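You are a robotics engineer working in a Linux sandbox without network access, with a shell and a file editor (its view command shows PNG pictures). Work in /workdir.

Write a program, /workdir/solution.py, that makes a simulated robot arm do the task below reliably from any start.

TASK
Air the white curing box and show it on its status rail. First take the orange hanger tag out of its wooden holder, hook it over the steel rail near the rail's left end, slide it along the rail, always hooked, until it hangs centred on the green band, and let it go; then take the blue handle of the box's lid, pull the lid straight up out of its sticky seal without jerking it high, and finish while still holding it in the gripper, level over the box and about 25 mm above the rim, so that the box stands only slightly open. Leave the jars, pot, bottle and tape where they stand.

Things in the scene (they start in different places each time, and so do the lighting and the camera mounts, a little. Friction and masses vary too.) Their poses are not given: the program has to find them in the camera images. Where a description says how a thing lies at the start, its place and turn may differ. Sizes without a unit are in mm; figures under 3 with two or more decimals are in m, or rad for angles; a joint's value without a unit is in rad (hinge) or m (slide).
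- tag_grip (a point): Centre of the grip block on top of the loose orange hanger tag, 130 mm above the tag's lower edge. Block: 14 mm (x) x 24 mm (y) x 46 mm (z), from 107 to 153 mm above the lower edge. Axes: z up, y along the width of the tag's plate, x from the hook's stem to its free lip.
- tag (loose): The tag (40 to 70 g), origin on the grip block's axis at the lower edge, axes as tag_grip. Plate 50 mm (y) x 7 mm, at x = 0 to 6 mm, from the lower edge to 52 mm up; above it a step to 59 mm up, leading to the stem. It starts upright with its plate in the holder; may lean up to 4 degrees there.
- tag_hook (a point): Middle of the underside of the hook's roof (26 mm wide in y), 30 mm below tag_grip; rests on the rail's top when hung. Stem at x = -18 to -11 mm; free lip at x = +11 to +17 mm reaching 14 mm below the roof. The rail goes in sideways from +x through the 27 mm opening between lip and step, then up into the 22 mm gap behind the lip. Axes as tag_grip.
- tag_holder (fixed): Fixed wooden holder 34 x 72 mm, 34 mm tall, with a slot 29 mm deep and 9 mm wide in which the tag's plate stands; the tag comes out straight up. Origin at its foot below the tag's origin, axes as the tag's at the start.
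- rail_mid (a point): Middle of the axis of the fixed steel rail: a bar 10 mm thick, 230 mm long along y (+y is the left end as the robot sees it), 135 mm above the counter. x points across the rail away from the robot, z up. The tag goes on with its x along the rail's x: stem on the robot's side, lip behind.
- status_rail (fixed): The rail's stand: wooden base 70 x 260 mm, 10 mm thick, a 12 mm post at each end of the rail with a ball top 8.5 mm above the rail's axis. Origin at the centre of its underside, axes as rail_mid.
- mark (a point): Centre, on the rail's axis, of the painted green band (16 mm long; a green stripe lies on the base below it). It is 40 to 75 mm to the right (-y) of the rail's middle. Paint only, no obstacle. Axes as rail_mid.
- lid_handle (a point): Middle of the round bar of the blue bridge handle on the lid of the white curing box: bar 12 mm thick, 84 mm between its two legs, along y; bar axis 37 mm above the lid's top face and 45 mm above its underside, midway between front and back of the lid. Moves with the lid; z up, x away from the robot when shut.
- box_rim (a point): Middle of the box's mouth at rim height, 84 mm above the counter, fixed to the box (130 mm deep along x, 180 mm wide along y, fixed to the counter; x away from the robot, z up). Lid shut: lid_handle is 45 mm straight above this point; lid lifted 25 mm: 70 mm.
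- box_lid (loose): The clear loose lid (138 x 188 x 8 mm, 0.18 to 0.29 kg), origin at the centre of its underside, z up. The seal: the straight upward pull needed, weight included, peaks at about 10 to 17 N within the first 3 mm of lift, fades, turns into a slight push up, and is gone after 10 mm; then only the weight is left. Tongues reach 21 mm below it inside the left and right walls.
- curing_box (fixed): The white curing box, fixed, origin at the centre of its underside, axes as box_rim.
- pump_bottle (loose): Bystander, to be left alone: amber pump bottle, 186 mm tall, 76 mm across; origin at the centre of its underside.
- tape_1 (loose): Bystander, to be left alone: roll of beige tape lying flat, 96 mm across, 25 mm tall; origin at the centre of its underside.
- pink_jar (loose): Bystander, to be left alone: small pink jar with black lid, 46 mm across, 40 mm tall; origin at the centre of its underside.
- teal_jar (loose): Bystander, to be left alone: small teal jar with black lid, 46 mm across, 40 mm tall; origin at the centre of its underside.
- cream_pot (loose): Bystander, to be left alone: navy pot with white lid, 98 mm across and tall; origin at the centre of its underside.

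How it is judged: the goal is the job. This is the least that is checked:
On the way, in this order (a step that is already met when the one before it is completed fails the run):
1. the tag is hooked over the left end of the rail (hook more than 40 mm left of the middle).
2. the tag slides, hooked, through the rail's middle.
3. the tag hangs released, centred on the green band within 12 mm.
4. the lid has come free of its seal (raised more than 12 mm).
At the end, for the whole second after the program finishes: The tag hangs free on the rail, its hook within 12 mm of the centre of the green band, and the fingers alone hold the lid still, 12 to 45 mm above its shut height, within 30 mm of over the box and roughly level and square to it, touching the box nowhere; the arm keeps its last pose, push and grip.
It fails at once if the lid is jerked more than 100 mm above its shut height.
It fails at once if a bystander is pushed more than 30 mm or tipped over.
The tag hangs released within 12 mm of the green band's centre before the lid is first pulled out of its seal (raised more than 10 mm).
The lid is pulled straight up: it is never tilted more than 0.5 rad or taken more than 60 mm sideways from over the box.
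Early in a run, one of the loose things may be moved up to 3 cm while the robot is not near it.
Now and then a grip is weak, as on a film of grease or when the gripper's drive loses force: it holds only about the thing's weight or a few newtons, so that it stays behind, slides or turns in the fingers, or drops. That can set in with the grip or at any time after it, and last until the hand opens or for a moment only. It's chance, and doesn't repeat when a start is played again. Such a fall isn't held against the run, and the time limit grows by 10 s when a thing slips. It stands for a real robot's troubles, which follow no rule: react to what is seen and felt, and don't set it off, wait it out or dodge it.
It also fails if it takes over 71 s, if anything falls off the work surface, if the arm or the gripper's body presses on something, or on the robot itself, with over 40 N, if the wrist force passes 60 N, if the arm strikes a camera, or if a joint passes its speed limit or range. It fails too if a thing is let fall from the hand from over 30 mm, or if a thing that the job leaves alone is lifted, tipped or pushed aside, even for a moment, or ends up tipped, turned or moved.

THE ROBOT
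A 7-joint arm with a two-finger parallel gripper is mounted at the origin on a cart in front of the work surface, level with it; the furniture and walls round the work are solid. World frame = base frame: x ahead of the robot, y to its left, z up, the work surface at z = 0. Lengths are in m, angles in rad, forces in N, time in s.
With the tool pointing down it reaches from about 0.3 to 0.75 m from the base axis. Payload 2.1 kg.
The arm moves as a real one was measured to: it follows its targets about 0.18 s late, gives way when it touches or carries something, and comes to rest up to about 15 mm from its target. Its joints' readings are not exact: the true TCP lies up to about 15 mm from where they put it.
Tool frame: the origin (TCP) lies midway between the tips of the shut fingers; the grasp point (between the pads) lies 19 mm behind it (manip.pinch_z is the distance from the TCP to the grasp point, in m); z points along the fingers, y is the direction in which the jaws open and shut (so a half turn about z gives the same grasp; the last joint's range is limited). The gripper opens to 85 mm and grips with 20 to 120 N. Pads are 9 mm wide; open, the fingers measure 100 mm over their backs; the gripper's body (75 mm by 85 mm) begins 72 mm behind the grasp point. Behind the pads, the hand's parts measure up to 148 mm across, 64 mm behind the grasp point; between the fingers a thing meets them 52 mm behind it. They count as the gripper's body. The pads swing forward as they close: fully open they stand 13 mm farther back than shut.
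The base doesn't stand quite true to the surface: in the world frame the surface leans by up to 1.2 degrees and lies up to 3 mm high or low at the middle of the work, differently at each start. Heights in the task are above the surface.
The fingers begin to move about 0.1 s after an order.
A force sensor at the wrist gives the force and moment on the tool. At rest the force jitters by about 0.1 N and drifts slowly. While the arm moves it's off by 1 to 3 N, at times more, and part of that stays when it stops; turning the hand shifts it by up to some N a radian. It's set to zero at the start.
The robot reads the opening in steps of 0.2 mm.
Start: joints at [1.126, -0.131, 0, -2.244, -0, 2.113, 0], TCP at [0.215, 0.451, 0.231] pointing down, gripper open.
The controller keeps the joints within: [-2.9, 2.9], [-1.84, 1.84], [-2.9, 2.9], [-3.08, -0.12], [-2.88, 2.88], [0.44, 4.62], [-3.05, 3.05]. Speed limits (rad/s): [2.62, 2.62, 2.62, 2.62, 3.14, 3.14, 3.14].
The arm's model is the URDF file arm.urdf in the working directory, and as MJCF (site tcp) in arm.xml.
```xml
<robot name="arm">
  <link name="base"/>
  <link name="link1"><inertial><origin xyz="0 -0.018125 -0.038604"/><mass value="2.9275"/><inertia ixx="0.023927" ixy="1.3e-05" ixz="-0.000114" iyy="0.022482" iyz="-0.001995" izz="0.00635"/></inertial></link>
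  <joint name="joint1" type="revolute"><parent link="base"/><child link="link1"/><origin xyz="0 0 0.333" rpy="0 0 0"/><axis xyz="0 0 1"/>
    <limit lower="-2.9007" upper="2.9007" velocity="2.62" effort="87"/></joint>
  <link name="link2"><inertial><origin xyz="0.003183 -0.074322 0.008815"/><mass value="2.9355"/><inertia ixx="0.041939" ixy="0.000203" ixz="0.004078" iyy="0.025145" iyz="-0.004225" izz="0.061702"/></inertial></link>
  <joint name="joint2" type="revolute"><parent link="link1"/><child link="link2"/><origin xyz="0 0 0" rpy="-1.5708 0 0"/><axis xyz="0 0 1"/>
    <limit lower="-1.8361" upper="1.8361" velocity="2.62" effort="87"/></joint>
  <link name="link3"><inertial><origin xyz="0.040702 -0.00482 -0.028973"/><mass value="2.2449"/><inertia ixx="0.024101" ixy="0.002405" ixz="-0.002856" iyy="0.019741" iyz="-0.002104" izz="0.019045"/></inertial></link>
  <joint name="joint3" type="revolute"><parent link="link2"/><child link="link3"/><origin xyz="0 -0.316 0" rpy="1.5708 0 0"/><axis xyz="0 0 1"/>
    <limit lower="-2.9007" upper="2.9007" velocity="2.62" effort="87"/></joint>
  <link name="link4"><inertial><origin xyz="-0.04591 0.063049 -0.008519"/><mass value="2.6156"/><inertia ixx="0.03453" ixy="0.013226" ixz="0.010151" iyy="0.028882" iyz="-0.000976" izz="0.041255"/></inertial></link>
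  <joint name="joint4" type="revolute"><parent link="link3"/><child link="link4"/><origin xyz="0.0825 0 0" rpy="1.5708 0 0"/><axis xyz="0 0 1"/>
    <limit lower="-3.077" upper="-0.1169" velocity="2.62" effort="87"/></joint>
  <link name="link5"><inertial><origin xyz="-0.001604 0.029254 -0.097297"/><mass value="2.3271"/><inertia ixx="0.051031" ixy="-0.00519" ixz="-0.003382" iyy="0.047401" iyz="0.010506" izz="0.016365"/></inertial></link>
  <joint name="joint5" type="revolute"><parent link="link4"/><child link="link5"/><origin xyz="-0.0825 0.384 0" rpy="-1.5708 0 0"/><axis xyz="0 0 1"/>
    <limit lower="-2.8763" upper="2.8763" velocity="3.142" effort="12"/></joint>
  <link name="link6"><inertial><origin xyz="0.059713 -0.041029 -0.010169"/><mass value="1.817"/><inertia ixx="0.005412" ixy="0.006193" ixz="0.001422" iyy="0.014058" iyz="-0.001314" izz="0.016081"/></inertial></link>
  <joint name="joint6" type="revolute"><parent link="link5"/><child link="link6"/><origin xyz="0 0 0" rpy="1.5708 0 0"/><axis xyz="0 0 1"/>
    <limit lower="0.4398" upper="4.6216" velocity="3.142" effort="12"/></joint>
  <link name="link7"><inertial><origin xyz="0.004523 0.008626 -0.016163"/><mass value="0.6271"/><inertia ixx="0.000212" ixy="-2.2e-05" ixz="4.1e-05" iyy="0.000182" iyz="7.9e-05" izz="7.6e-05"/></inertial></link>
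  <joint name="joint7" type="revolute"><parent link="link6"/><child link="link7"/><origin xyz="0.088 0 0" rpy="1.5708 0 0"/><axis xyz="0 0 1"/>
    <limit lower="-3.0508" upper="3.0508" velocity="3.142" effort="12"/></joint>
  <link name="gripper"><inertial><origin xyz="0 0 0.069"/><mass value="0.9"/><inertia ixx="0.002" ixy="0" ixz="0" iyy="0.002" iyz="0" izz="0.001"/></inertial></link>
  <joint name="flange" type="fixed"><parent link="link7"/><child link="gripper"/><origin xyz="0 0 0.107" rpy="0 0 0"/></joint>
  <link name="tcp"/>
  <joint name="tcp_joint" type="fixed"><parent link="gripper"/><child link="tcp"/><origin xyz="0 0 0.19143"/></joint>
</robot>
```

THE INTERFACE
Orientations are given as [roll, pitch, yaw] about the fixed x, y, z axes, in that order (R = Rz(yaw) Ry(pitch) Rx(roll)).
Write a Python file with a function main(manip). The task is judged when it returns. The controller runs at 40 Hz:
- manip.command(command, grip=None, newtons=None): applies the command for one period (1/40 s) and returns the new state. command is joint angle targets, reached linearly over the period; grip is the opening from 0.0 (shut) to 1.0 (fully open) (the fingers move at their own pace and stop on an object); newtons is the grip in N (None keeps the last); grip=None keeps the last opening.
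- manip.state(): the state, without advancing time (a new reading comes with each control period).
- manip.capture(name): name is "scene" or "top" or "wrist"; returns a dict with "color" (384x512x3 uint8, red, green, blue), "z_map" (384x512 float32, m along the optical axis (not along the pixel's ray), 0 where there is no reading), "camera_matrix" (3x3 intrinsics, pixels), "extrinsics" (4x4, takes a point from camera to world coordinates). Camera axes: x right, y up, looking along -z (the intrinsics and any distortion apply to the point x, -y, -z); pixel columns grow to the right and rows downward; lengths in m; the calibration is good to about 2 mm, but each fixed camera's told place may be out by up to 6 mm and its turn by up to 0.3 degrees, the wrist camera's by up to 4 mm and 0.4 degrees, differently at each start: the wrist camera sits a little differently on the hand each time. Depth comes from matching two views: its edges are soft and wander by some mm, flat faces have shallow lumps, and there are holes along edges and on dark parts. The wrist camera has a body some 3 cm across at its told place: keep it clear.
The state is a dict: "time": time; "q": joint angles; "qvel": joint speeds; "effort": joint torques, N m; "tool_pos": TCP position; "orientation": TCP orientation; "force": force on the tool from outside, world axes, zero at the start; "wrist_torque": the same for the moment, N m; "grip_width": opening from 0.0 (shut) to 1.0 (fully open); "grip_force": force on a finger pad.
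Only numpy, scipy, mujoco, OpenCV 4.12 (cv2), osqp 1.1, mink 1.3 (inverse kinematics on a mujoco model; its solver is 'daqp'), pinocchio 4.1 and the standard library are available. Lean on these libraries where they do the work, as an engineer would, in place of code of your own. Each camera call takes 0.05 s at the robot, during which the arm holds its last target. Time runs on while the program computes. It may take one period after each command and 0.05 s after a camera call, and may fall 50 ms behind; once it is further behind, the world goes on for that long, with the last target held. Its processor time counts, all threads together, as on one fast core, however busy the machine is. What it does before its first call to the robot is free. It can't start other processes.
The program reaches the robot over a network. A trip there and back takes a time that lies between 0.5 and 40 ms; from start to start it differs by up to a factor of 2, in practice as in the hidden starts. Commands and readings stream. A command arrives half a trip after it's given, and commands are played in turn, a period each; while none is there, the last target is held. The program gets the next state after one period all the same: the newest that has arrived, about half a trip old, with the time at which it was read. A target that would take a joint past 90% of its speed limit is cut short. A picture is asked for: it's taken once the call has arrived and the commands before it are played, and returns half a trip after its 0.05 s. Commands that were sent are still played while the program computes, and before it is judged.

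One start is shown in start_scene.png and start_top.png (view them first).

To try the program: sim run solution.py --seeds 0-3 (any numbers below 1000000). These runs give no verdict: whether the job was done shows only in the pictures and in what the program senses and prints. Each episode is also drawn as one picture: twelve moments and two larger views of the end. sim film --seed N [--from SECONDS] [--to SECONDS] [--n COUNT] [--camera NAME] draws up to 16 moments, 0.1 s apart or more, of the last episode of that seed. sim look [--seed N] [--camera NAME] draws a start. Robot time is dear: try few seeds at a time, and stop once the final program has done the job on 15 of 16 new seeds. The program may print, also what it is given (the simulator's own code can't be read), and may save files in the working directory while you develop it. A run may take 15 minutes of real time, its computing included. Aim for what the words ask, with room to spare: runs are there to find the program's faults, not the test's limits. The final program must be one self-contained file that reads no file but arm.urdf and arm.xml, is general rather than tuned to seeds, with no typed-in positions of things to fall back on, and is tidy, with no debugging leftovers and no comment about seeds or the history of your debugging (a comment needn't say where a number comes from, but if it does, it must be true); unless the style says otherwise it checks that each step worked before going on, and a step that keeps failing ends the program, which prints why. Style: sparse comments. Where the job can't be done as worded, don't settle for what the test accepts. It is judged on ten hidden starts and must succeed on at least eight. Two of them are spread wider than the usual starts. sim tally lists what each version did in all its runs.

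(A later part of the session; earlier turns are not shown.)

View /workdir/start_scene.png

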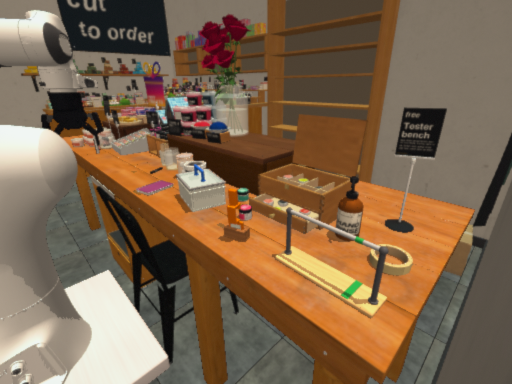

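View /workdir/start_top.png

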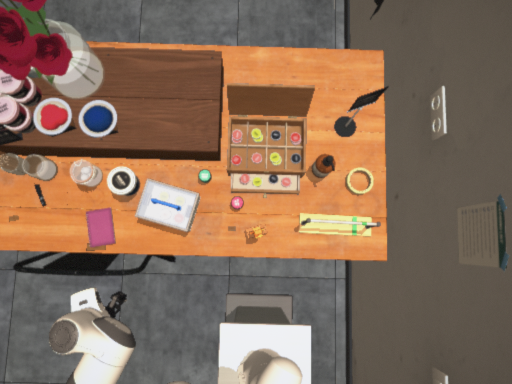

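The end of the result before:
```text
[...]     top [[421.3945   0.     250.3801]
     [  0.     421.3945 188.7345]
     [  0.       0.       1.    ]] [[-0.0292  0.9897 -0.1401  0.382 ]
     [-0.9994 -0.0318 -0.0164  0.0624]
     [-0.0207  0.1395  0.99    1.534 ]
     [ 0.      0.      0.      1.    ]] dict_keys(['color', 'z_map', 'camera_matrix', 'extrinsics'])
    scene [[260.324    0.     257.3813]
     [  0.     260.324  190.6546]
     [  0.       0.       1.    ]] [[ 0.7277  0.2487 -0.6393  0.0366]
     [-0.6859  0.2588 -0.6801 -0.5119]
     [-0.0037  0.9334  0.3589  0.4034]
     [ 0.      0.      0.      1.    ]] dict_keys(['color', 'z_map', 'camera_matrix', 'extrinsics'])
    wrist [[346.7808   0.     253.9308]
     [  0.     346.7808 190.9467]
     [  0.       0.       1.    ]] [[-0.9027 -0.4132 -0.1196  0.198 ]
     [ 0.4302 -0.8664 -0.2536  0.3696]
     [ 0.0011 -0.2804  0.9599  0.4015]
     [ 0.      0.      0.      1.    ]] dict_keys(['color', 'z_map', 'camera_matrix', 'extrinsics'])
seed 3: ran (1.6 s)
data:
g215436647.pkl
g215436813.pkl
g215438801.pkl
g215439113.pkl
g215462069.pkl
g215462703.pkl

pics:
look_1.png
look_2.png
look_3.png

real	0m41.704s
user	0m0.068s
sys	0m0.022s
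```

```bash
cd /workdir; cat > dev/u.py <<'E'
import pickle,glob,numpy as np,cv2
np.set_printoptions(precision=4,suppress=True,linewidth=160)
def cloud(c):
    K,T,z=c['camera_matrix'],c['extrinsics'],c['z_map']
    v,u=np.mgrid[:z.shape[0],:z.shape[1]]
    P=np.stack([(u-K[0,2])/K[0,0]*z,-(v-K[1,2])/K[1,1]*z,-z],-1)
    P=P@T[:3,:3].T+T[:3,3]; P[z<=0]=np.nan
    return P
def hm(P,lo=-.02,hi=.18):
    h=cv2.applyColorMap(np.clip(np.nan_to_num((P[...,2]-lo)/(hi-lo))*255,0,255).astype(np.uint8),cv2.COLORMAP_TURBO); h[np.isnan(P[...,2])]=0
    return h
E
cat > dev/v1.py <<'E'
from u import *
rows=[];r2=[]
for f in sorted(glob.glob('../data/g*.pkl')):
    d=pickle.load(open(f,'rb'));c=d['top'];P=cloud(c)
    a=np.hstack([c['color'][130:270,110:420,::-1],hm(P)[130:270,110:420]])
    rows.append(cv2.resize(a,None,fx=2.5,fy=2.5,interpolation=cv2.INTER_NEAREST))
    c=d['scene'];P=cloud(c)
    a=np.hstack([c['color'][150:340,150:440,::-1],hm(P)[150:340,150:440]])
    r2.append(cv2.resize(a,None,fx=2.5,fy=2.5,interpolation=cv2.INTER_NEAREST))
cv2.imwrite('t.png',np.vstack(rows[:4]));cv2.imwrite('s.png',np.vstack(r2[:3]))
c=d['wrist'];s=d['state']
from scipy.spatial.transform import Rotation as R
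T=np.eye(4);T[:3,:3]=R.from_euler('xyz',s['orientation']).as_matrix();T[:3,3]=s['tool_pos']
print(np.linalg.inv(T)@c['extrinsics'])
z=c['z_map'];cv2.imwrite('w.png',np.hstack([c['color'][...,::-1],cv2.applyColorMap(np.clip(z/.5*255,0,255).astype(np.uint8),cv2.COLORMAP_TURBO)]))
print(z[z>0].min())
E
cd dev; python3 v1.py
```

View /workdir/dev/t.png

View /workdir/dev/s.png

View /workdir/dev/w.png

```text
[[-0.0001 -0.959  -0.2836 -0.0814]
 [-1.     -0.0002  0.0011  0.0197]
 [-0.0011  0.2836 -0.959  -0.1716]
 [ 0.      0.      0.      1.    ]]
0.072902024
```

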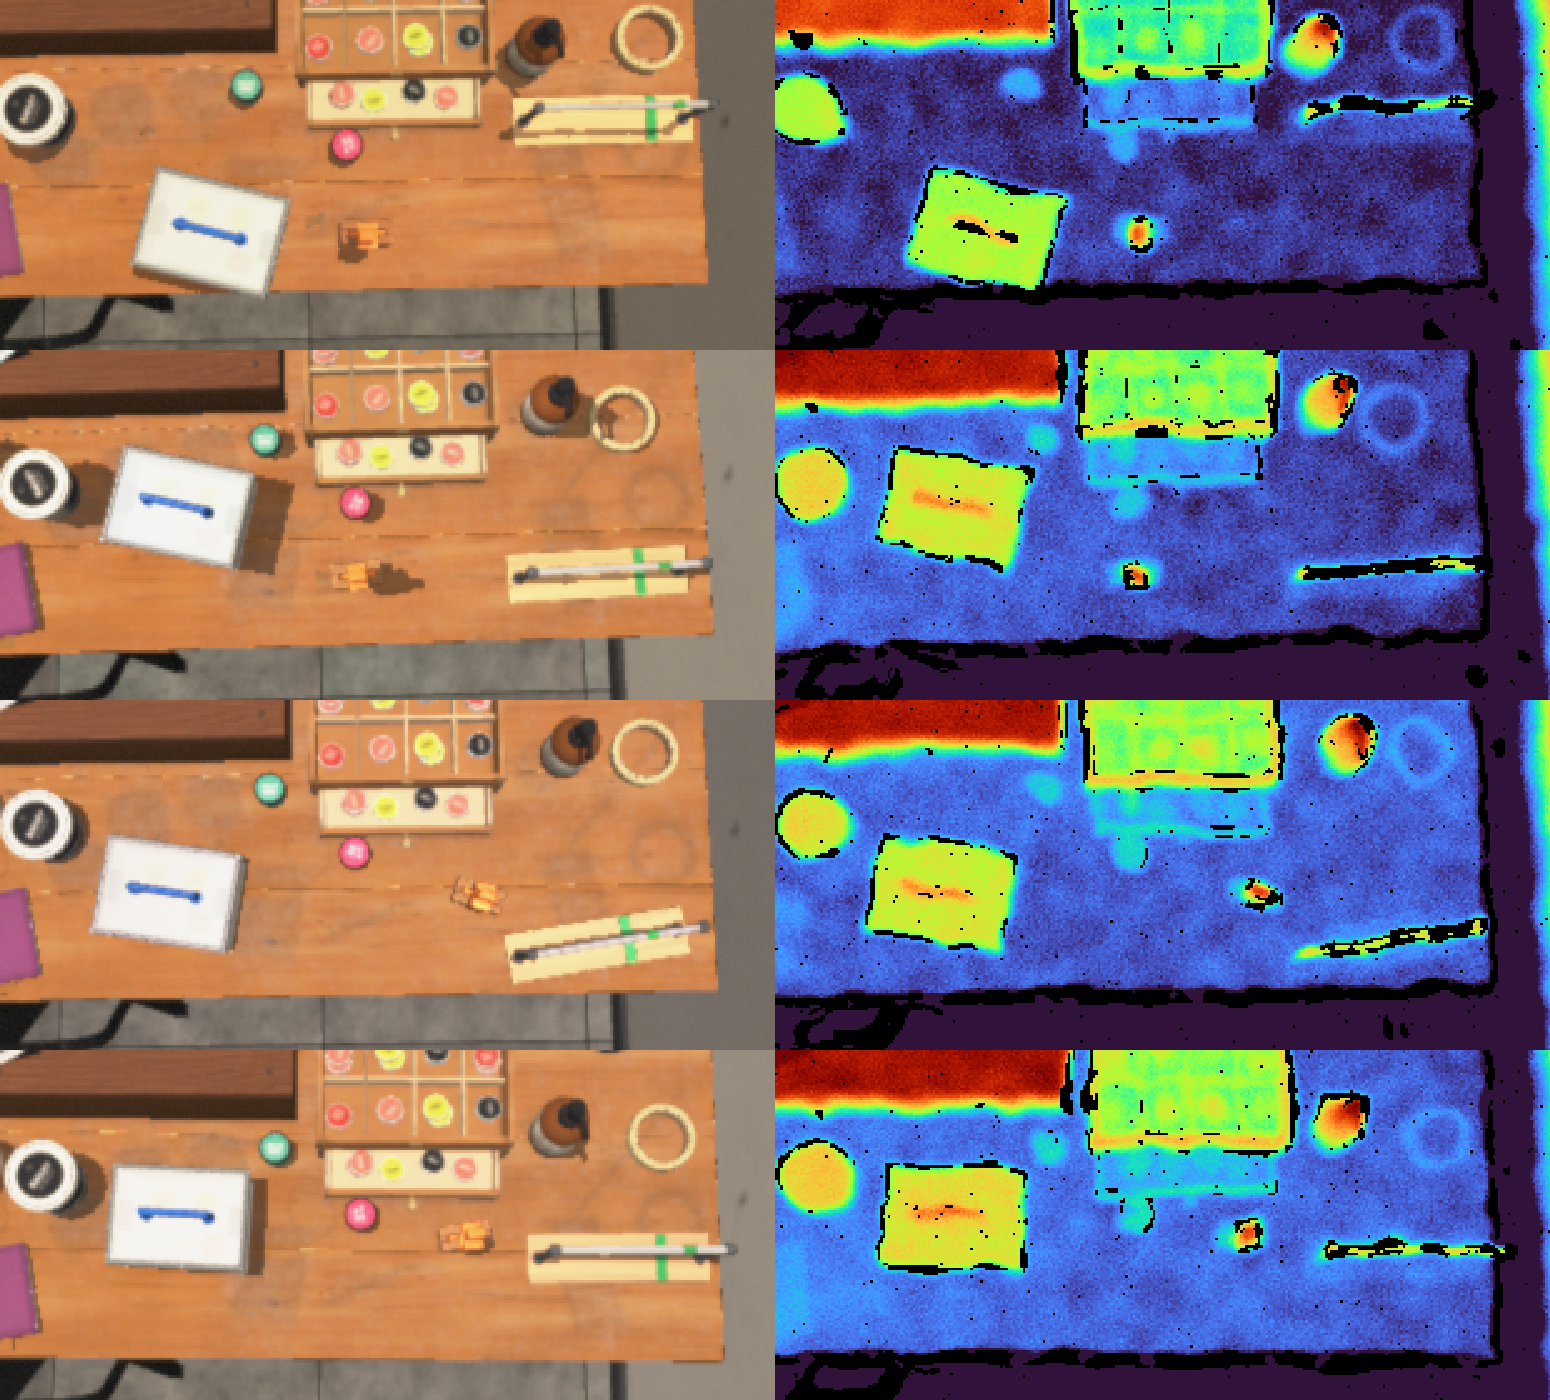

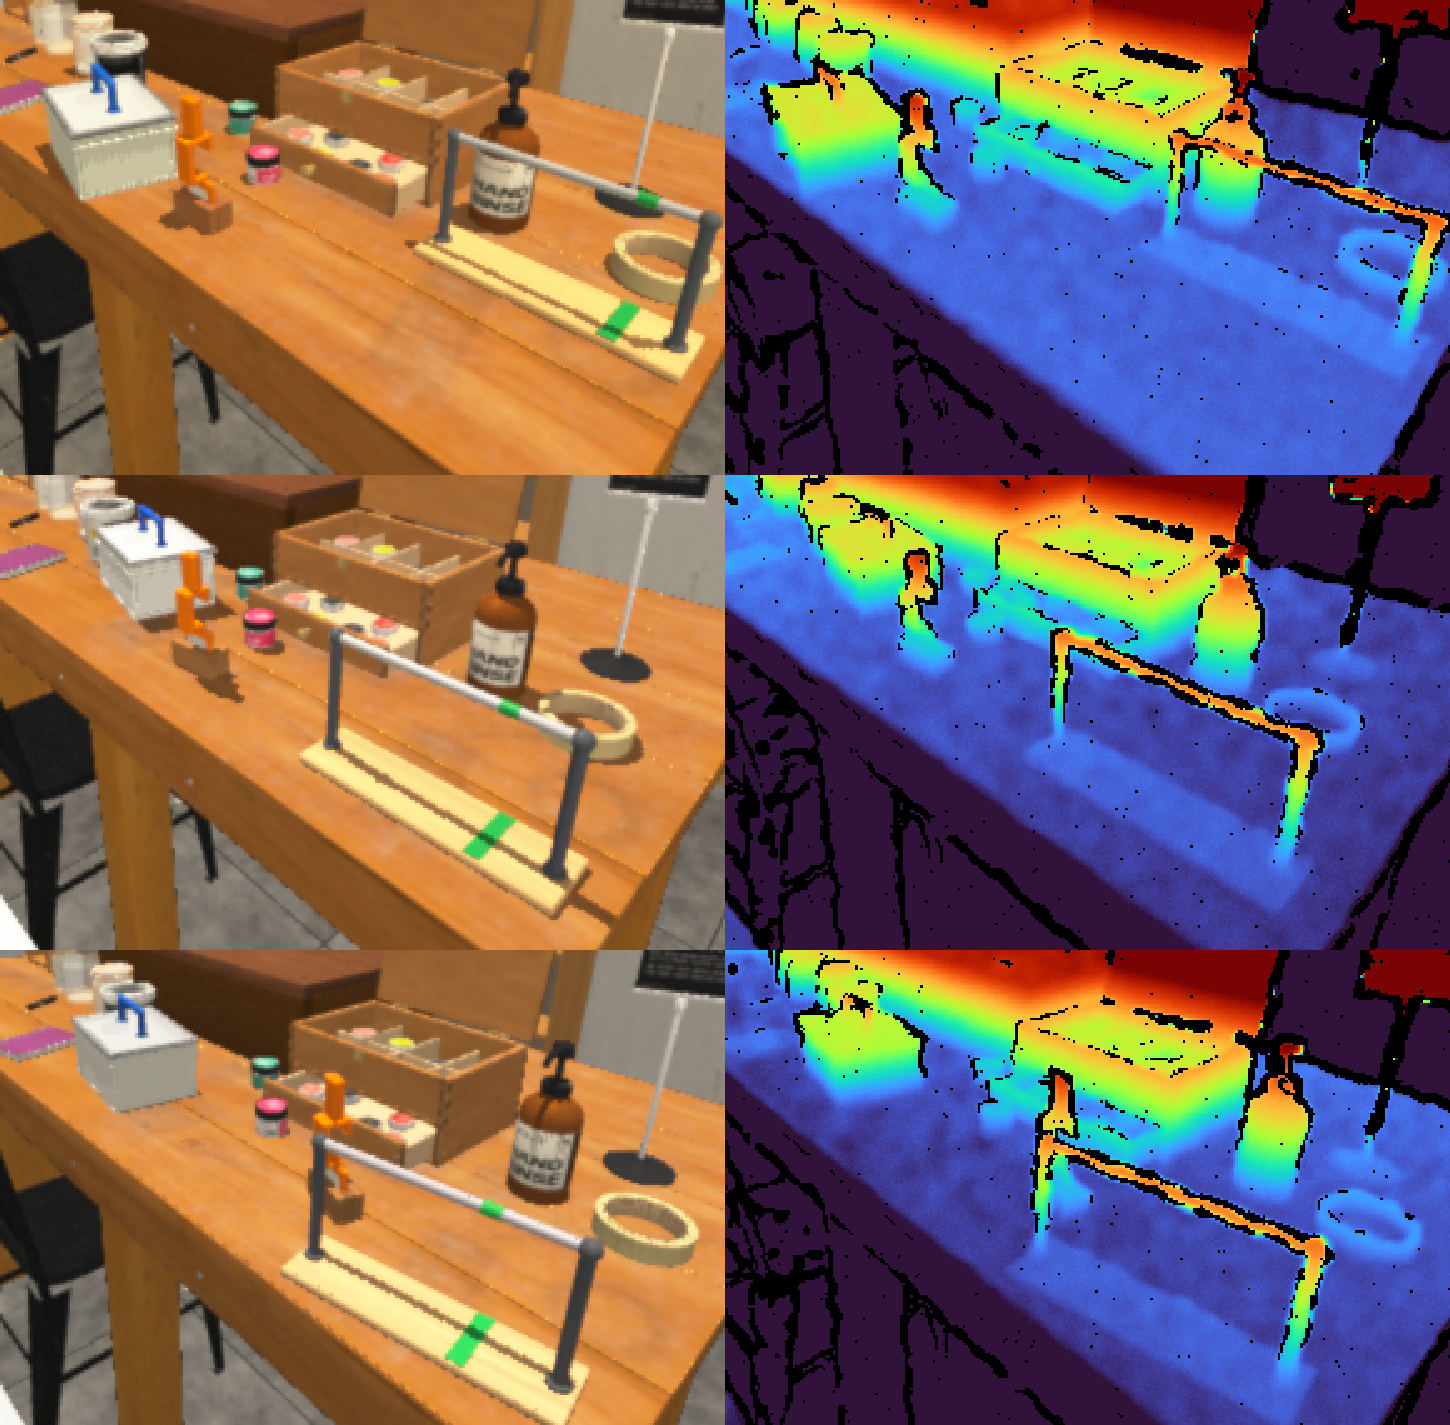

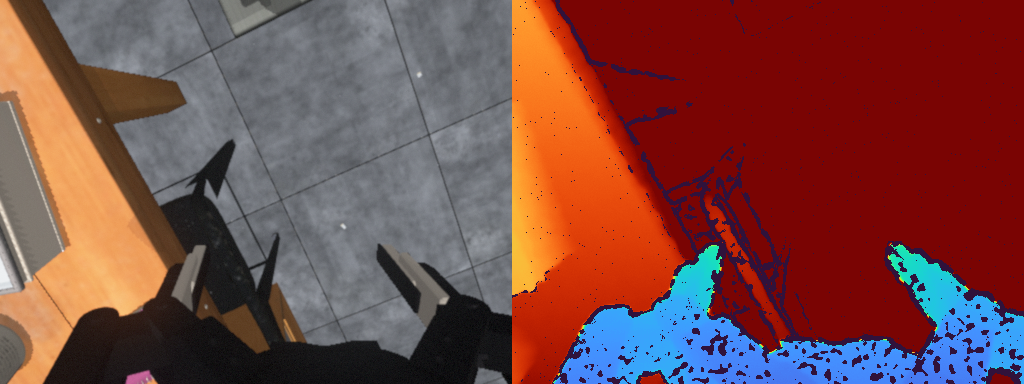

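```bash
cd /workdir/dev; cat > v2.py <<'E'
from u import *
rows=[]
for f in sorted(glob.glob('../data/g*.pkl')):
    d=pickle.load(open(f,'rb'));r=[]
    for n in('top','scene'):
        c=d[n];P=cloud(c);h,s,v=cv2.split(cv2.cvtColor(c['color'],cv2.COLOR_RGB2HSV))
        o=c['color'][...,::-1]//3
        ms={'or':((h>5)&(h<22)&(s>205)&(v>130),(0,128,255)),'bl':((h>98)&(h<120)&(s>130)&(v>70),(255,0,0)),'gr':((h>52)&(h<76)&(s>110)&(v>70),(0,255,0)),'ye':((h>19)&(h<33)&(s>70)&(s<160)&(v>150),(0,255,255))}
        for k,(m,col) in ms.items():
            o[m]=col
            if k=='ye':continue
            N,L,st,_=cv2.connectedComponentsWithStats(m.astype(np.uint8))
            for i in range(1,N):
                if st[i,4]>=8:
                    p=np.nanmedian(P[L==i],0)
                    if .3<p[0]<.8 and abs(p[1])<.6 and -.03<p[2]<.2: print(n,k,st[i,4],p,np.median(h[L==i]),np.median(s[L==i]),np.median(v[L==i]))
        r.append(o)
    rows.append(np.hstack(r));print()
cv2.imwrite('t.png',np.hstack([np.vstack(rows[:3]),np.vstack(rows[3:])]))
E
python3 v2.py 2>/dev/null
```

View /workdir/dev/t.png

```text
top bl 64 [0.4609 0.2681 0.0981] 108.0 164.0 203.0
top gr 36 [ 0.6062 -0.3505 -0.0006] 62.0 132.0 195.0
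scene or 351 [0.451  0.0485 0.1028] 14.0 247.0 212.0
scene or 104 [ 0.6985 -0.2055  0.1136] 13.0 215.0 157.0
scene or 17 [ 0.526  -0.4264  0.0002] 14.0 207.0 208.0
scene or 9 [ 0.3874 -0.3111  0.0052] 15.0 207.0 220.0
scene or 12 [ 0.3826 -0.4047  0.0057] 14.0 208.0 216.5
scene bl 82 [0.4615 0.2466 0.1213] 108.0 190.0 162.0
scene gr 41 [ 0.6256 -0.3552  0.1322] 64.0 171.0 154.0
scene gr 111 [ 0.6147 -0.3584  0.0116] 66.0 189.0 201.0

top bl 59 [0.5817 0.3299 0.1233] 109.0 147.0 214.0
top gr 17 [ 0.5016 -0.3194  0.0107] 60.0 119.0 200.0
top gr 24 [ 0.462  -0.3236  0.0066] 63.5 129.5 199.0
scene or 258 [0.4631 0.0782 0.0983] 13.0 244.0 207.0
scene or 90 [ 0.6833 -0.1972  0.1094] 13.0 210.0 155.5
scene bl 53 [0.5805 0.3321 0.1095] 110.0 169.0 162.0
scene gr 40 [ 0.4699 -0.3207  0.1249] 66.0 154.0 186.0
scene gr 148 [ 0.4683 -0.3221  0.0028] 67.0 186.0 208.0

top bl 55 [0.5215 0.3432 0.1209] 109.0 152.0 209.0
top gr 18 [ 0.4806 -0.3006  0.0147] 64.5 126.5 225.0
top gr 9 [ 0.454  -0.3138  0.1038] 63.0 129.0 210.0
top gr 17 [ 0.4344 -0.3072  0.0149] 65.0 126.0 228.0
scene or 212 [ 0.5053 -0.0887  0.1129] 13.0 240.0 183.5
scene or 28 [ 0.7045 -0.2082  0.1122] 13.0 208.0 149.5
scene or 54 [ 0.7098 -0.2319  0.1137] 13.0 208.0 161.5
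scene or 56 [ 0.5103 -0.0948  0.0452] 13.0 234.0 182.0
scene bl 56 [0.5263 0.3837 0.1082] 108.0 176.5 142.5
scene gr 44 [ 0.4555 -0.2969  0.1266] 66.0 170.0 206.0
scene gr 166 [ 0.4527 -0.3003  0.0028] 67.0 191.0 231.0

top bl 63 [0.5763 0.3317 0.127 ] 109.0 156.0 212.0
top gr 12 [ 0.5558 -0.3409  0.011 ] 60.0 115.0 198.5
top gr 8 [ 0.5339 -0.3558  0.092 ] 63.0 131.5 184.0
top gr 27 [ 0.5133 -0.3416  0.0085] 63.0 135.0 199.0
scene or 322 [ 0.5372 -0.0723  0.1088] 13.0 220.0 206.0
scene bl 28 [0.5763 0.3375 0.1352] 111.0 158.5 202.0
scene gr 33 [ 0.5269 -0.3444  0.1358] 60.0 136.0 185.0
scene gr 52 [ 0.5384 -0.3464  0.0136] 60.5 143.0 218.0
scene gr 65 [ 0.5047 -0.3467  0.0131] 60.0 142.0 218.0

top bl 68 [0.5013 0.3449 0.114 ] 108.0 156.5 230.0
top gr 9 [ 0.4752 -0.2906  0.0029] 64.0 114.0 206.0
scene or 279 [0.4456 0.1367 0.1028] 13.0 247.0 165.0
scene or 47 [ 0.7239 -0.1849  0.1061] 13.0 219.0 151.0
scene or 73 [ 0.7346 -0.2108  0.1065] 13.0 220.0 161.0
scene or 12 [0.425  0.4061 0.0024] 15.0 206.0 238.0
scene or 10 [ 0.3859 -0.1348 -0.0104] 14.0 209.5 164.5
scene or 9 [ 0.3879 -0.2092 -0.0089] 15.0 207.0 234.0
scene or 14 [ 0.3879 -0.2314 -0.0093] 15.5 206.5 238.5
scene or 19 [ 0.5355 -0.399  -0.0111] 14.0 209.0 211.0
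scene or 39 [ 0.5313 -0.4233 -0.0133] 14.0 208.0 224.0
scene or 10 [ 0.3859 -0.2889 -0.0121] 14.0 207.0 181.5
scene or 12 [ 0.3948 -0.3074 -0.012 ] 15.5 209.5 238.0
scene or 10 [ 0.393  -0.3428 -0.0096] 15.0 206.0 237.0
scene or 21 [ 0.3884 -0.4015 -0.0115] 15.0 209.0 234.0
scene or 11 [ 0.3885 -0.4189 -0.0118] 15.0 208.0 234.0
scene or 8 [ 0.3987 -0.4268 -0.0125] 15.0 206.0 232.5
scene bl 68 [0.5059 0.3583 0.1205] 109.0 176.5 142.5
scene gr 40 [ 0.4622 -0.2914  0.1278] 66.0 178.5 198.0
scene gr 170 [ 0.4624 -0.2906  0.0002] 67.0 196.0 227.0

top bl 76 [0.5167 0.3334 0.1229] 108.0 158.0 230.0
top gr 9 [ 0.6136 -0.2645  0.0306] 64.0 130.0 215.0
top gr 29 [ 0.5742 -0.2753  0.0171] 64.0 132.0 225.0
scene or 34 [ 0.7279 -0.1903  0.1167] 13.0 209.0 158.5
scene or 54 [ 0.7372 -0.2171  0.1172] 13.0 210.0 165.0
scene or 436 [ 0.4441 -0.087   0.1111] 13.0 228.0 176.0
scene or 16 [ 0.5225 -0.4248  0.0053] 14.0 207.0 221.0
scene or 14 [ 0.3811 -0.4012  0.0084] 15.0 207.5 231.5
scene bl 37 [0.5218 0.3574 0.1292] 110.0 154.0 210.0
scene gr 27 [ 0.5953 -0.2743  0.1419] 61.0 142.0 194.0
scene gr 84 [ 0.5926 -0.2759  0.016 ] 61.0 156.0 215.5
```

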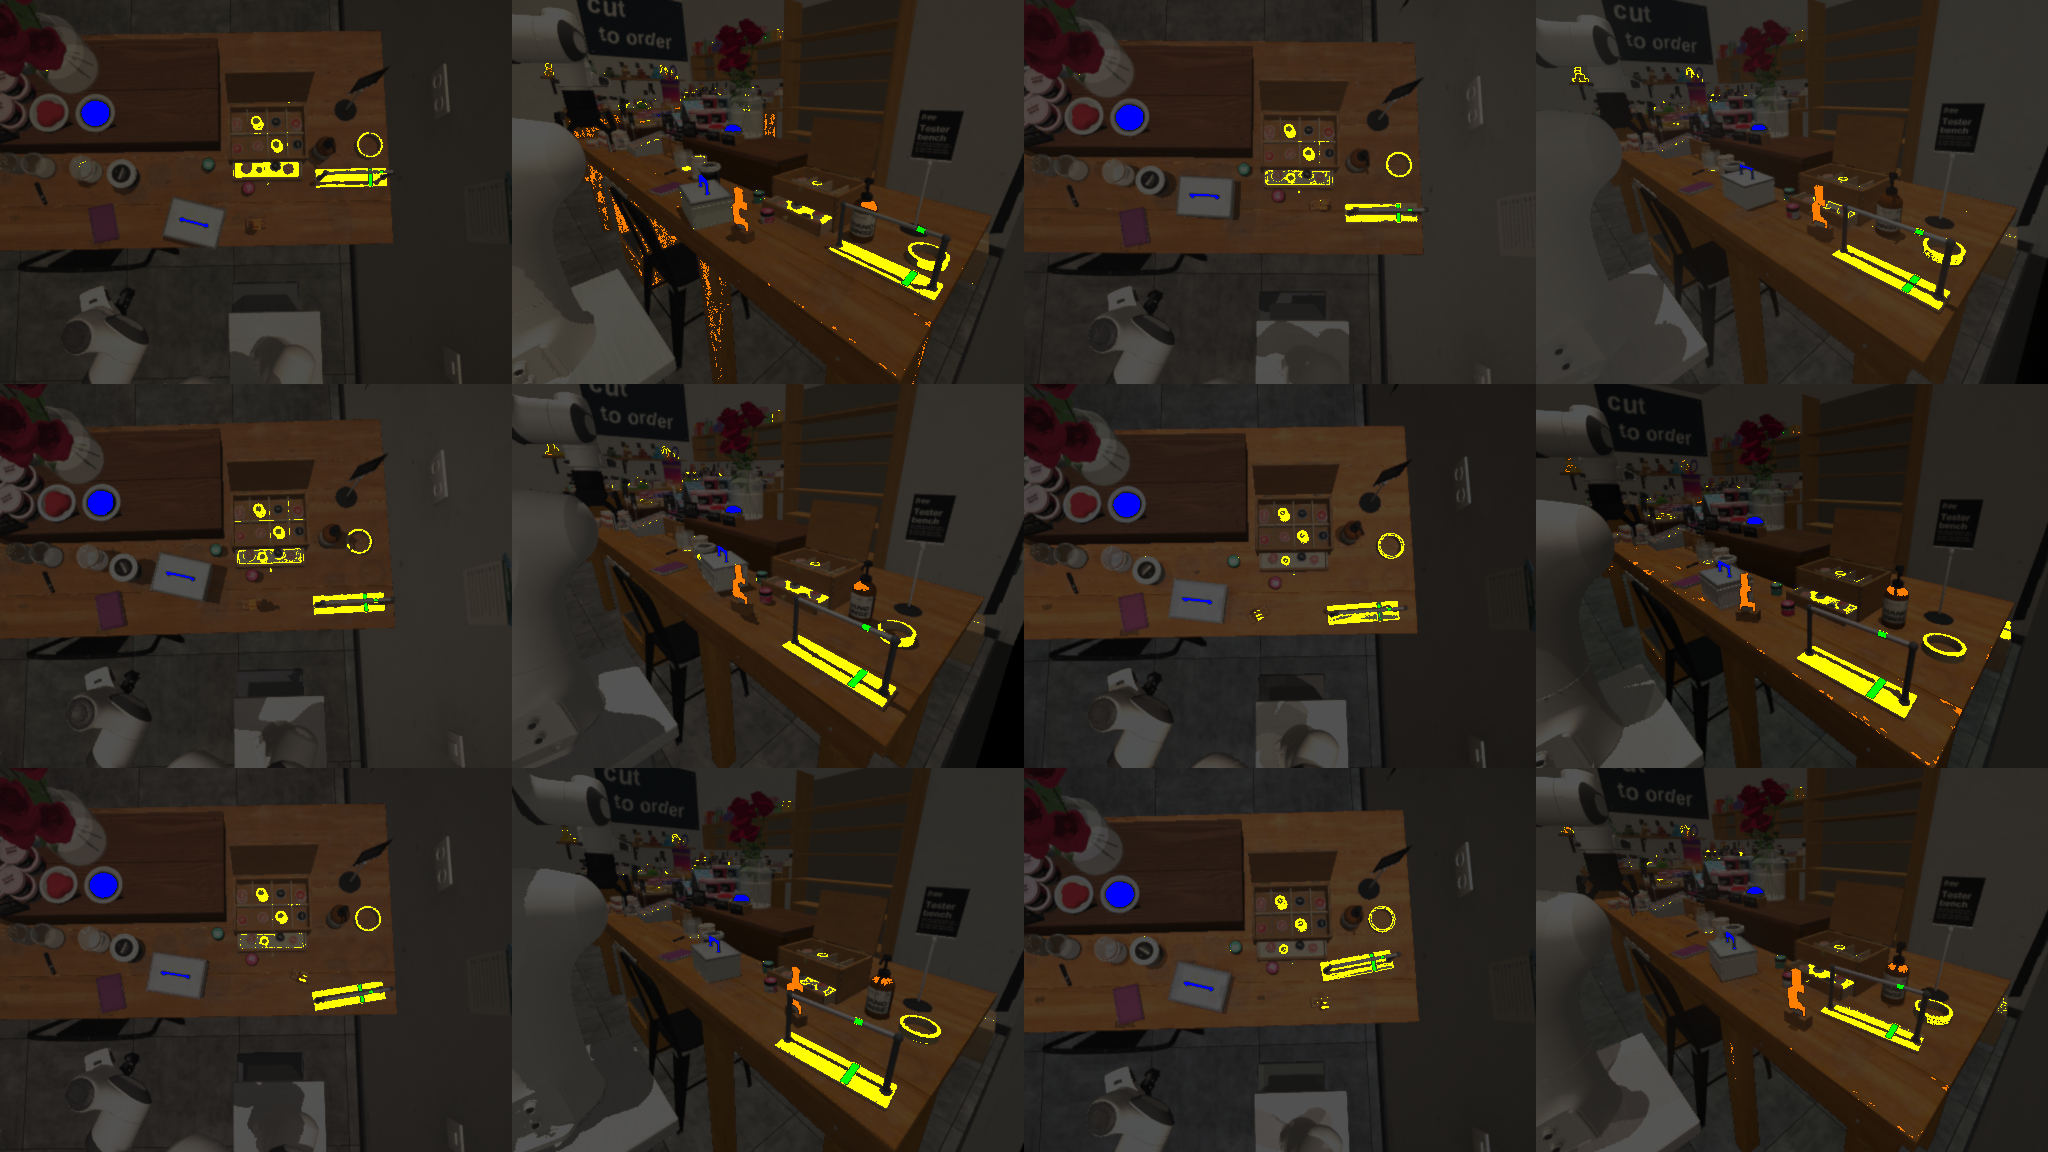

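```bash
cd /workdir/dev; cat > fly.py <<'E'
import pickle, numpy as np, time, cv2, mujoco, mink
from scipy.spatial.transform import Rotation as Rot
np.set_printoptions(precision=4,suppress=True,linewidth=160)
def cloud(c):
    K,T,z=c['camera_matrix'],c['extrinsics'],c['z_map']
    v,u=np.mgrid[:z.shape[0],:z.shape[1]]
    P=np.stack([(u-K[0,2])/K[0,0]*z,-(v-K[1,2])/K[1,1]*z,-z],-1)
    P=P@T[:3,:3].T+T[:3,3]; P[z<=0]=np.nan
    return P
model=mujoco.MjModel.from_xml_path('arm.xml'); cfg=mink.Configuration(model)
task=mink.FrameTask('tcp','site',1.,.5,lm_damping=1e-4); post=mink.PostureTask(model,1e-2*np.array([0,0,1,0,0,0,0]));post.set_target(np.zeros(7))
def ik(q,p,R):
    cfg.update(q);task.set_target(mink.SE3.from_rotation_and_translation(mink.SO3.from_matrix(R),p))
    for i in range(2): cfg.integrate_inplace(mink.solve_ik(cfg,[task,post],1.,'daqp',1e-8),1.)
    return cfg.q.copy()
def main(m):
    D={n:m.capture(n) for n in('top','scene')};log=[];caps=[]
    def blob(c,f,zr):
        P=cloud(c);h,s,v=cv2.split(cv2.cvtColor(c['color'],cv2.COLOR_RGB2HSV))
        k=f(h,s,v)&(P[...,2]>zr[0])&(P[...,2]<zr[1])&(P[...,0]<.67)&(P[...,0]>.3)
        N,L,st,_=cv2.connectedComponentsWithStats(k.astype(np.uint8));return np.median(P[L==1+st[1:,4].argmax()],0)
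    tag=blob(D['scene'],lambda h,s,v:(h>5)&(h<22)&(s>205)&(v>130),(.06,.18))
    gr=blob(D['scene'],lambda h,s,v:(h>52)&(h<76)&(s>110)&(v>70),(.09,.18))
    bl=blob(D['top'],lambda h,s,v:(h>98)&(h<120)&(s>130)&(v>70),(.06,.18))
    s=m.state();S=dict(q=s['q'].copy(),p=s['tool_pos'].copy(),y=s['orientation'][2])
    def go(p,y,T,hold=1.,grip=None):
        p=np.array(p);n=int(T*40)
        for i in range(1,n+int(hold*40)+1):
            u=min(i/n,1);u=u**3*(10-15*u+6*u*u);pp=S['p']+(p-S['p'])*u
            S['q']=ik(S['q'],pp,Rot.from_euler('xyz',[np.pi,0,S['y']+(y-S['y'])*u]).as_matrix())
            s=m.command(S['q'],grip);log.append((S['q'],pp,s))
        S['p']=p;S['y']=y
        print(p,(s['tool_pos']-p)*1e3,(s['q']-S['q'])*1e3,s['force'])
        caps.append((m.capture('wrist'),m.state(),m.capture('scene')))
    Y=np.pi/2
    go([bl[0],bl[1],.26],Y,2,grip=1.)
    go([bl[0],bl[1],.17],Y,1,grip=.5)
    go([tag[0],tag[1],.26],Y,1.6,grip=0.)
    go([tag[0],tag[1],.19],Y,1,grip=.6)
    go([tag[0],tag[1]-.06,.19],Y,1)
    go([gr[0],gr[1]+.08,.26],Y,1.5)
    go([gr[0]-.035,gr[1]+.13,.2],Y,1,grip=.17)
    for k in range(4): go([gr[0]-.035+.004*(k+1),gr[1]+.13,.2],Y,.3,.7)
    pickle.dump((D,caps,log),open('/workdir/data/f%d.pkl'%int(time.time()*1000%1e9),'wb'))
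E
cd ..; time sim run dev/fly.py --seeds 0-2; cd dev; cat > v3.py <<'E'
from u import *
for j,f in enumerate(sorted(glob.glob('../data/f*.pkl'))):
    D,caps,log=pickle.load(open(f,'rb'))
    t=[np.vstack([c['color'][...,::-1],hm(cloud(c))]) for c,s,_ in caps[:8]]
    cv2.imwrite('w%d.png'%j,np.vstack([np.hstack(t[:4]),np.hstack(t[4:])]))
E
python3 v3.py
```

View /workdir/dev/w0.png

```text
seed 0: ran (23.19 s)
  peaks (forces smoothed over 0.04 s; joint_speed as a share of its limit): {'wrist_N': 1.68, 'joint_speed': 0.32}
  printed:
    [0.5763 0.3317 0.26  ] [-2.9212  0.1563 -5.7498] [  8.5135 -12.0749  -6.2196 -33.9625   0.0093  28.0139  21.7512] [-3.344   0.0502 -0.1423]
    [0.5763 0.3317 0.17  ] [-1.533   0.8084 -6.0657] [  8.5149  17.4781  -6.2167  14.6642   0.0062 -13.9824  21.7484] [-3.3531 -0.0492  0.0716]
    [ 0.5365 -0.072   0.26  ] [ 5.8895  0.3482 -5.9129] [10.957  21.4399 -8.907  10.0956  0.0086 11.5442 20.0897] [-3.2602 -0.1072  0.1426]
    [ 0.5365 -0.072   0.19  ] [-2.9112  1.4476 -3.6493] [ 10.9607  10.1872  -8.91     7.31     0.0078 -16.5219  20.0905] [-3.2551 -0.1002  0.27  ]
    [ 0.5365 -0.132   0.19  ] [-9.1443  4.1743 -3.2939] [ 12.4298 -13.542   -8.8689 -23.1806   0.0083  -4.2885  22.302 ] [-3.1912  0.2123  0.3363]
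    [ 0.5269 -0.2644  0.26  ] [-3.0318  4.0209 -5.4315] [ 12.7478 -14.9342  -8.8531 -34.8994   0.0075  25.7414  22.6174] [-3.4903 -0.0105  0.2042]
    [ 0.4919 -0.2144  0.2   ] [ 0.1618 -1.4479 -5.6434] [  1.3931  26.9522  -3.7061  23.6798   0.0076 -20.914  -21.7466] [-3.4884 -0.0307  0.37  ]
    [ 0.4959 -0.2144  0.2   ] [-3.1661 -1.3127 -5.4908] [ -0.8304  16.4826  -3.7087  10.7005   0.0089 -16.5336 -23.336 ] [-3.5761  0.0718  0.111 ]
    [ 0.4999 -0.2144  0.2   ] [-5.9093  0.0524 -5.3271] [ -0.4908   6.0102  -3.7086  -2.38     0.0103 -11.9063 -23.0959] [-3.5565 -0.1039  0.3882]
    [ 0.5039 -0.2144  0.2   ] [-8.7514  1.2233 -5.1616] [ -0.5232  -4.4768  -3.706  -15.563    0.0062  -7.2171 -23.1291] [-3.5632  0.0963  0.4775]
    [ 0.5079 -0.2144  0.2   ] [-10.2996   1.8528  -3.355 ] [ -0.5051 -14.5864  -3.7054 -24.3564   0.0083  -4.3096 -23.0879] [-3.6612  0.1721  0.2959]
seed 1: ran (23.2 s)
  peaks (forces smoothed over 0.04 s; joint_speed as a share of its limit): {'wrist_N': 1.42, 'joint_speed': 0.48}
  printed:
    [0.4592 0.2647 0.26  ] [-3.6105  0.9061 -5.796 ] [ 11.3676 -10.5714  -6.5512 -29.5333   0.0061  27.6972  23.1388] [ 1.2192  1.7959 -0.0272]
    [0.4592 0.2647 0.17  ] [-2.8754  1.2266 -4.5701] [ 11.3711  14.3564  -6.5498   9.6371   0.0073 -13.7233  23.0313] [ 1.4696  1.7135 -0.2116]
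    [0.4498 0.0488 0.26  ] [ 5.7571  3.3916 -5.4325] [12.3646 26.5125 -6.9435 12.2457  0.0055 10.6544 23.6292] [ 1.4417  1.4823 -0.0088]
    [0.4498 0.0488 0.19  ] [-3.7911  2.3208 -2.5138] [ 12.3632   7.5125  -6.9448   5.1253   0.0104 -16.1681  23.5689] [ 1.5203  1.7725 -0.0367]
    [ 0.4498 -0.0112  0.19  ] [-0.9452  2.8213 -2.5136] [ 12.5418  15.0734  -6.9456  12.8915   0.0139 -16.371   23.6431] [ 1.6718  1.3913 -0.1405]
    [ 0.6256 -0.2752  0.26  ] [-2.7696  2.3803 -5.7803] [  8.1838 -13.9247  -6.8617 -36.5606   0.0081  25.4959  21.2901] [ 1.4159  1.7617 -0.1849]
    [ 0.5906 -0.2252  0.2   ] [ 1.0198 -1.1663 -6.1226] [  3.3703  27.3474  -4.4316  28.3457   0.0082 -22.1618 -20.7879] [ 1.4769  1.7139 -0.1406]
    [ 0.5946 -0.2252  0.2   ] [-2.7871 -1.2356 -6.0637] [  1.1306  16.0194  -4.4267  11.9057   0.0068 -16.3657 -22.4794] [ 1.579   1.8271 -0.2126]
    [ 0.5986 -0.2252  0.2   ] [-6.0665  0.0655 -6.0051] [  1.243    4.6158  -4.4322  -4.7358   0.0088 -10.4288 -22.414 ] [ 1.727   1.6266 -0.2943]
    [ 0.6026 -0.2252  0.2   ] [-8.9076  1.1132 -5.2789] [  1.2405  -6.8673  -4.4285 -20.0454   0.0069  -4.8122 -22.4401] [ 1.6123  1.5753 -0.2169]
    [ 0.6066 -0.2252  0.2   ] [-9.4965  1.3208 -3.9644] [  1.2649 -13.9603  -4.4301 -28.0531   0.0071   0.6834 -22.4047] [ 1.4918  1.7876 -0.1263]
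seed 2: ran (23.17 s)
  peaks (forces smoothed over 0.04 s; joint_speed as a share of its limit): {'wrist_N': 1.21, 'joint_speed': 0.34}
  printed:
    [0.5865 0.3514 0.26  ] [-2.8204  0.0793 -5.6881] [  8.108  -12.8062  -6.0993 -35.2601   0.0065  28.047   21.6494] [ 0.1746  0.6767 -0.045 ]
    [0.5865 0.3514 0.17  ] [-1.3771  0.7849 -6.209 ] [  8.1111  18.0328  -6.1006  15.7768   0.0071 -14.0695  21.6438] [0.3577 0.6962 0.4065]
    [0.4616 0.0779 0.26  ] [ 4.3122  3.1147 -4.8036] [12.2389 22.5975 -7.7535 11.2776  0.0079  6.5207 23.052 ] [0.1983 0.8023 0.1379]
    [0.4616 0.0779 0.19  ] [-3.5714  1.7522 -2.7468] [ 12.2453   8.5778  -7.7561   5.9569   0.0101 -15.9869  22.9698] [0.0386 0.464  0.182 ]
    [0.4616 0.0179 0.19  ] [ 0.6234  2.5875 -4.7972] [ 12.7731  26.9237  -7.7486  20.7845   0.0085 -17.1838  23.2125] [0.2173 0.5984 0.0043]
    [ 0.4699 -0.2407  0.26  ] [-2.8395  3.4133 -5.8646] [ 10.9394 -12.8223  -7.737  -31.6925   0.0084  25.3042  22.239 ] [0.2739 0.7559 0.031 ]
    [ 0.4349 -0.1907  0.2   ] [-0.4083 -1.5808 -5.2154] [ -0.0265  27.5154  -3.5406  21.4967   0.0085 -19.716  -22.5866] [ 0.2698  0.6276 -0.1847]
    [ 0.4389 -0.1907  0.2   ] [-3.513  -1.348  -5.0189] [ -2.1764  16.6812  -3.5385   9.764    0.0092 -16.4018 -24.013 ] [0.3099 0.6778 0.0803]
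    [ 0.4429 -0.1907  0.2   ] [-6.042  -0.127  -4.7885] [ -1.8939   5.8768  -3.5381  -2.051    0.0107 -12.5401 -23.7925] [ 0.1165  0.8415 -0.044 ]
    [ 0.4469 -0.1907  0.2   ] [-8.6503  0.9499 -4.554 ] [ -1.9127  -4.9116  -3.5408 -13.9421   0.0079  -8.6163 -23.8076] [ 0.1575  0.7307 -0.0932]
    [ 0.4509 -0.1907  0.2   ] [-10.4827   1.6952  -3.1086] [ -1.8991 -15.677   -3.535  -22.8068   0.0083  -6.5397 -23.7715] [0.2249 0.7743 0.0093]
seed 0 drawn, picture: /workdir/pics/film_9_0.png
seed 1 drawn, picture: /workdir/pics/film_9_1.png
seed 2 drawn, picture: /workdir/pics/film_9_2.png
3 run

real	2m26.546s
user	0m0.067s
sys	0m0.031s
```

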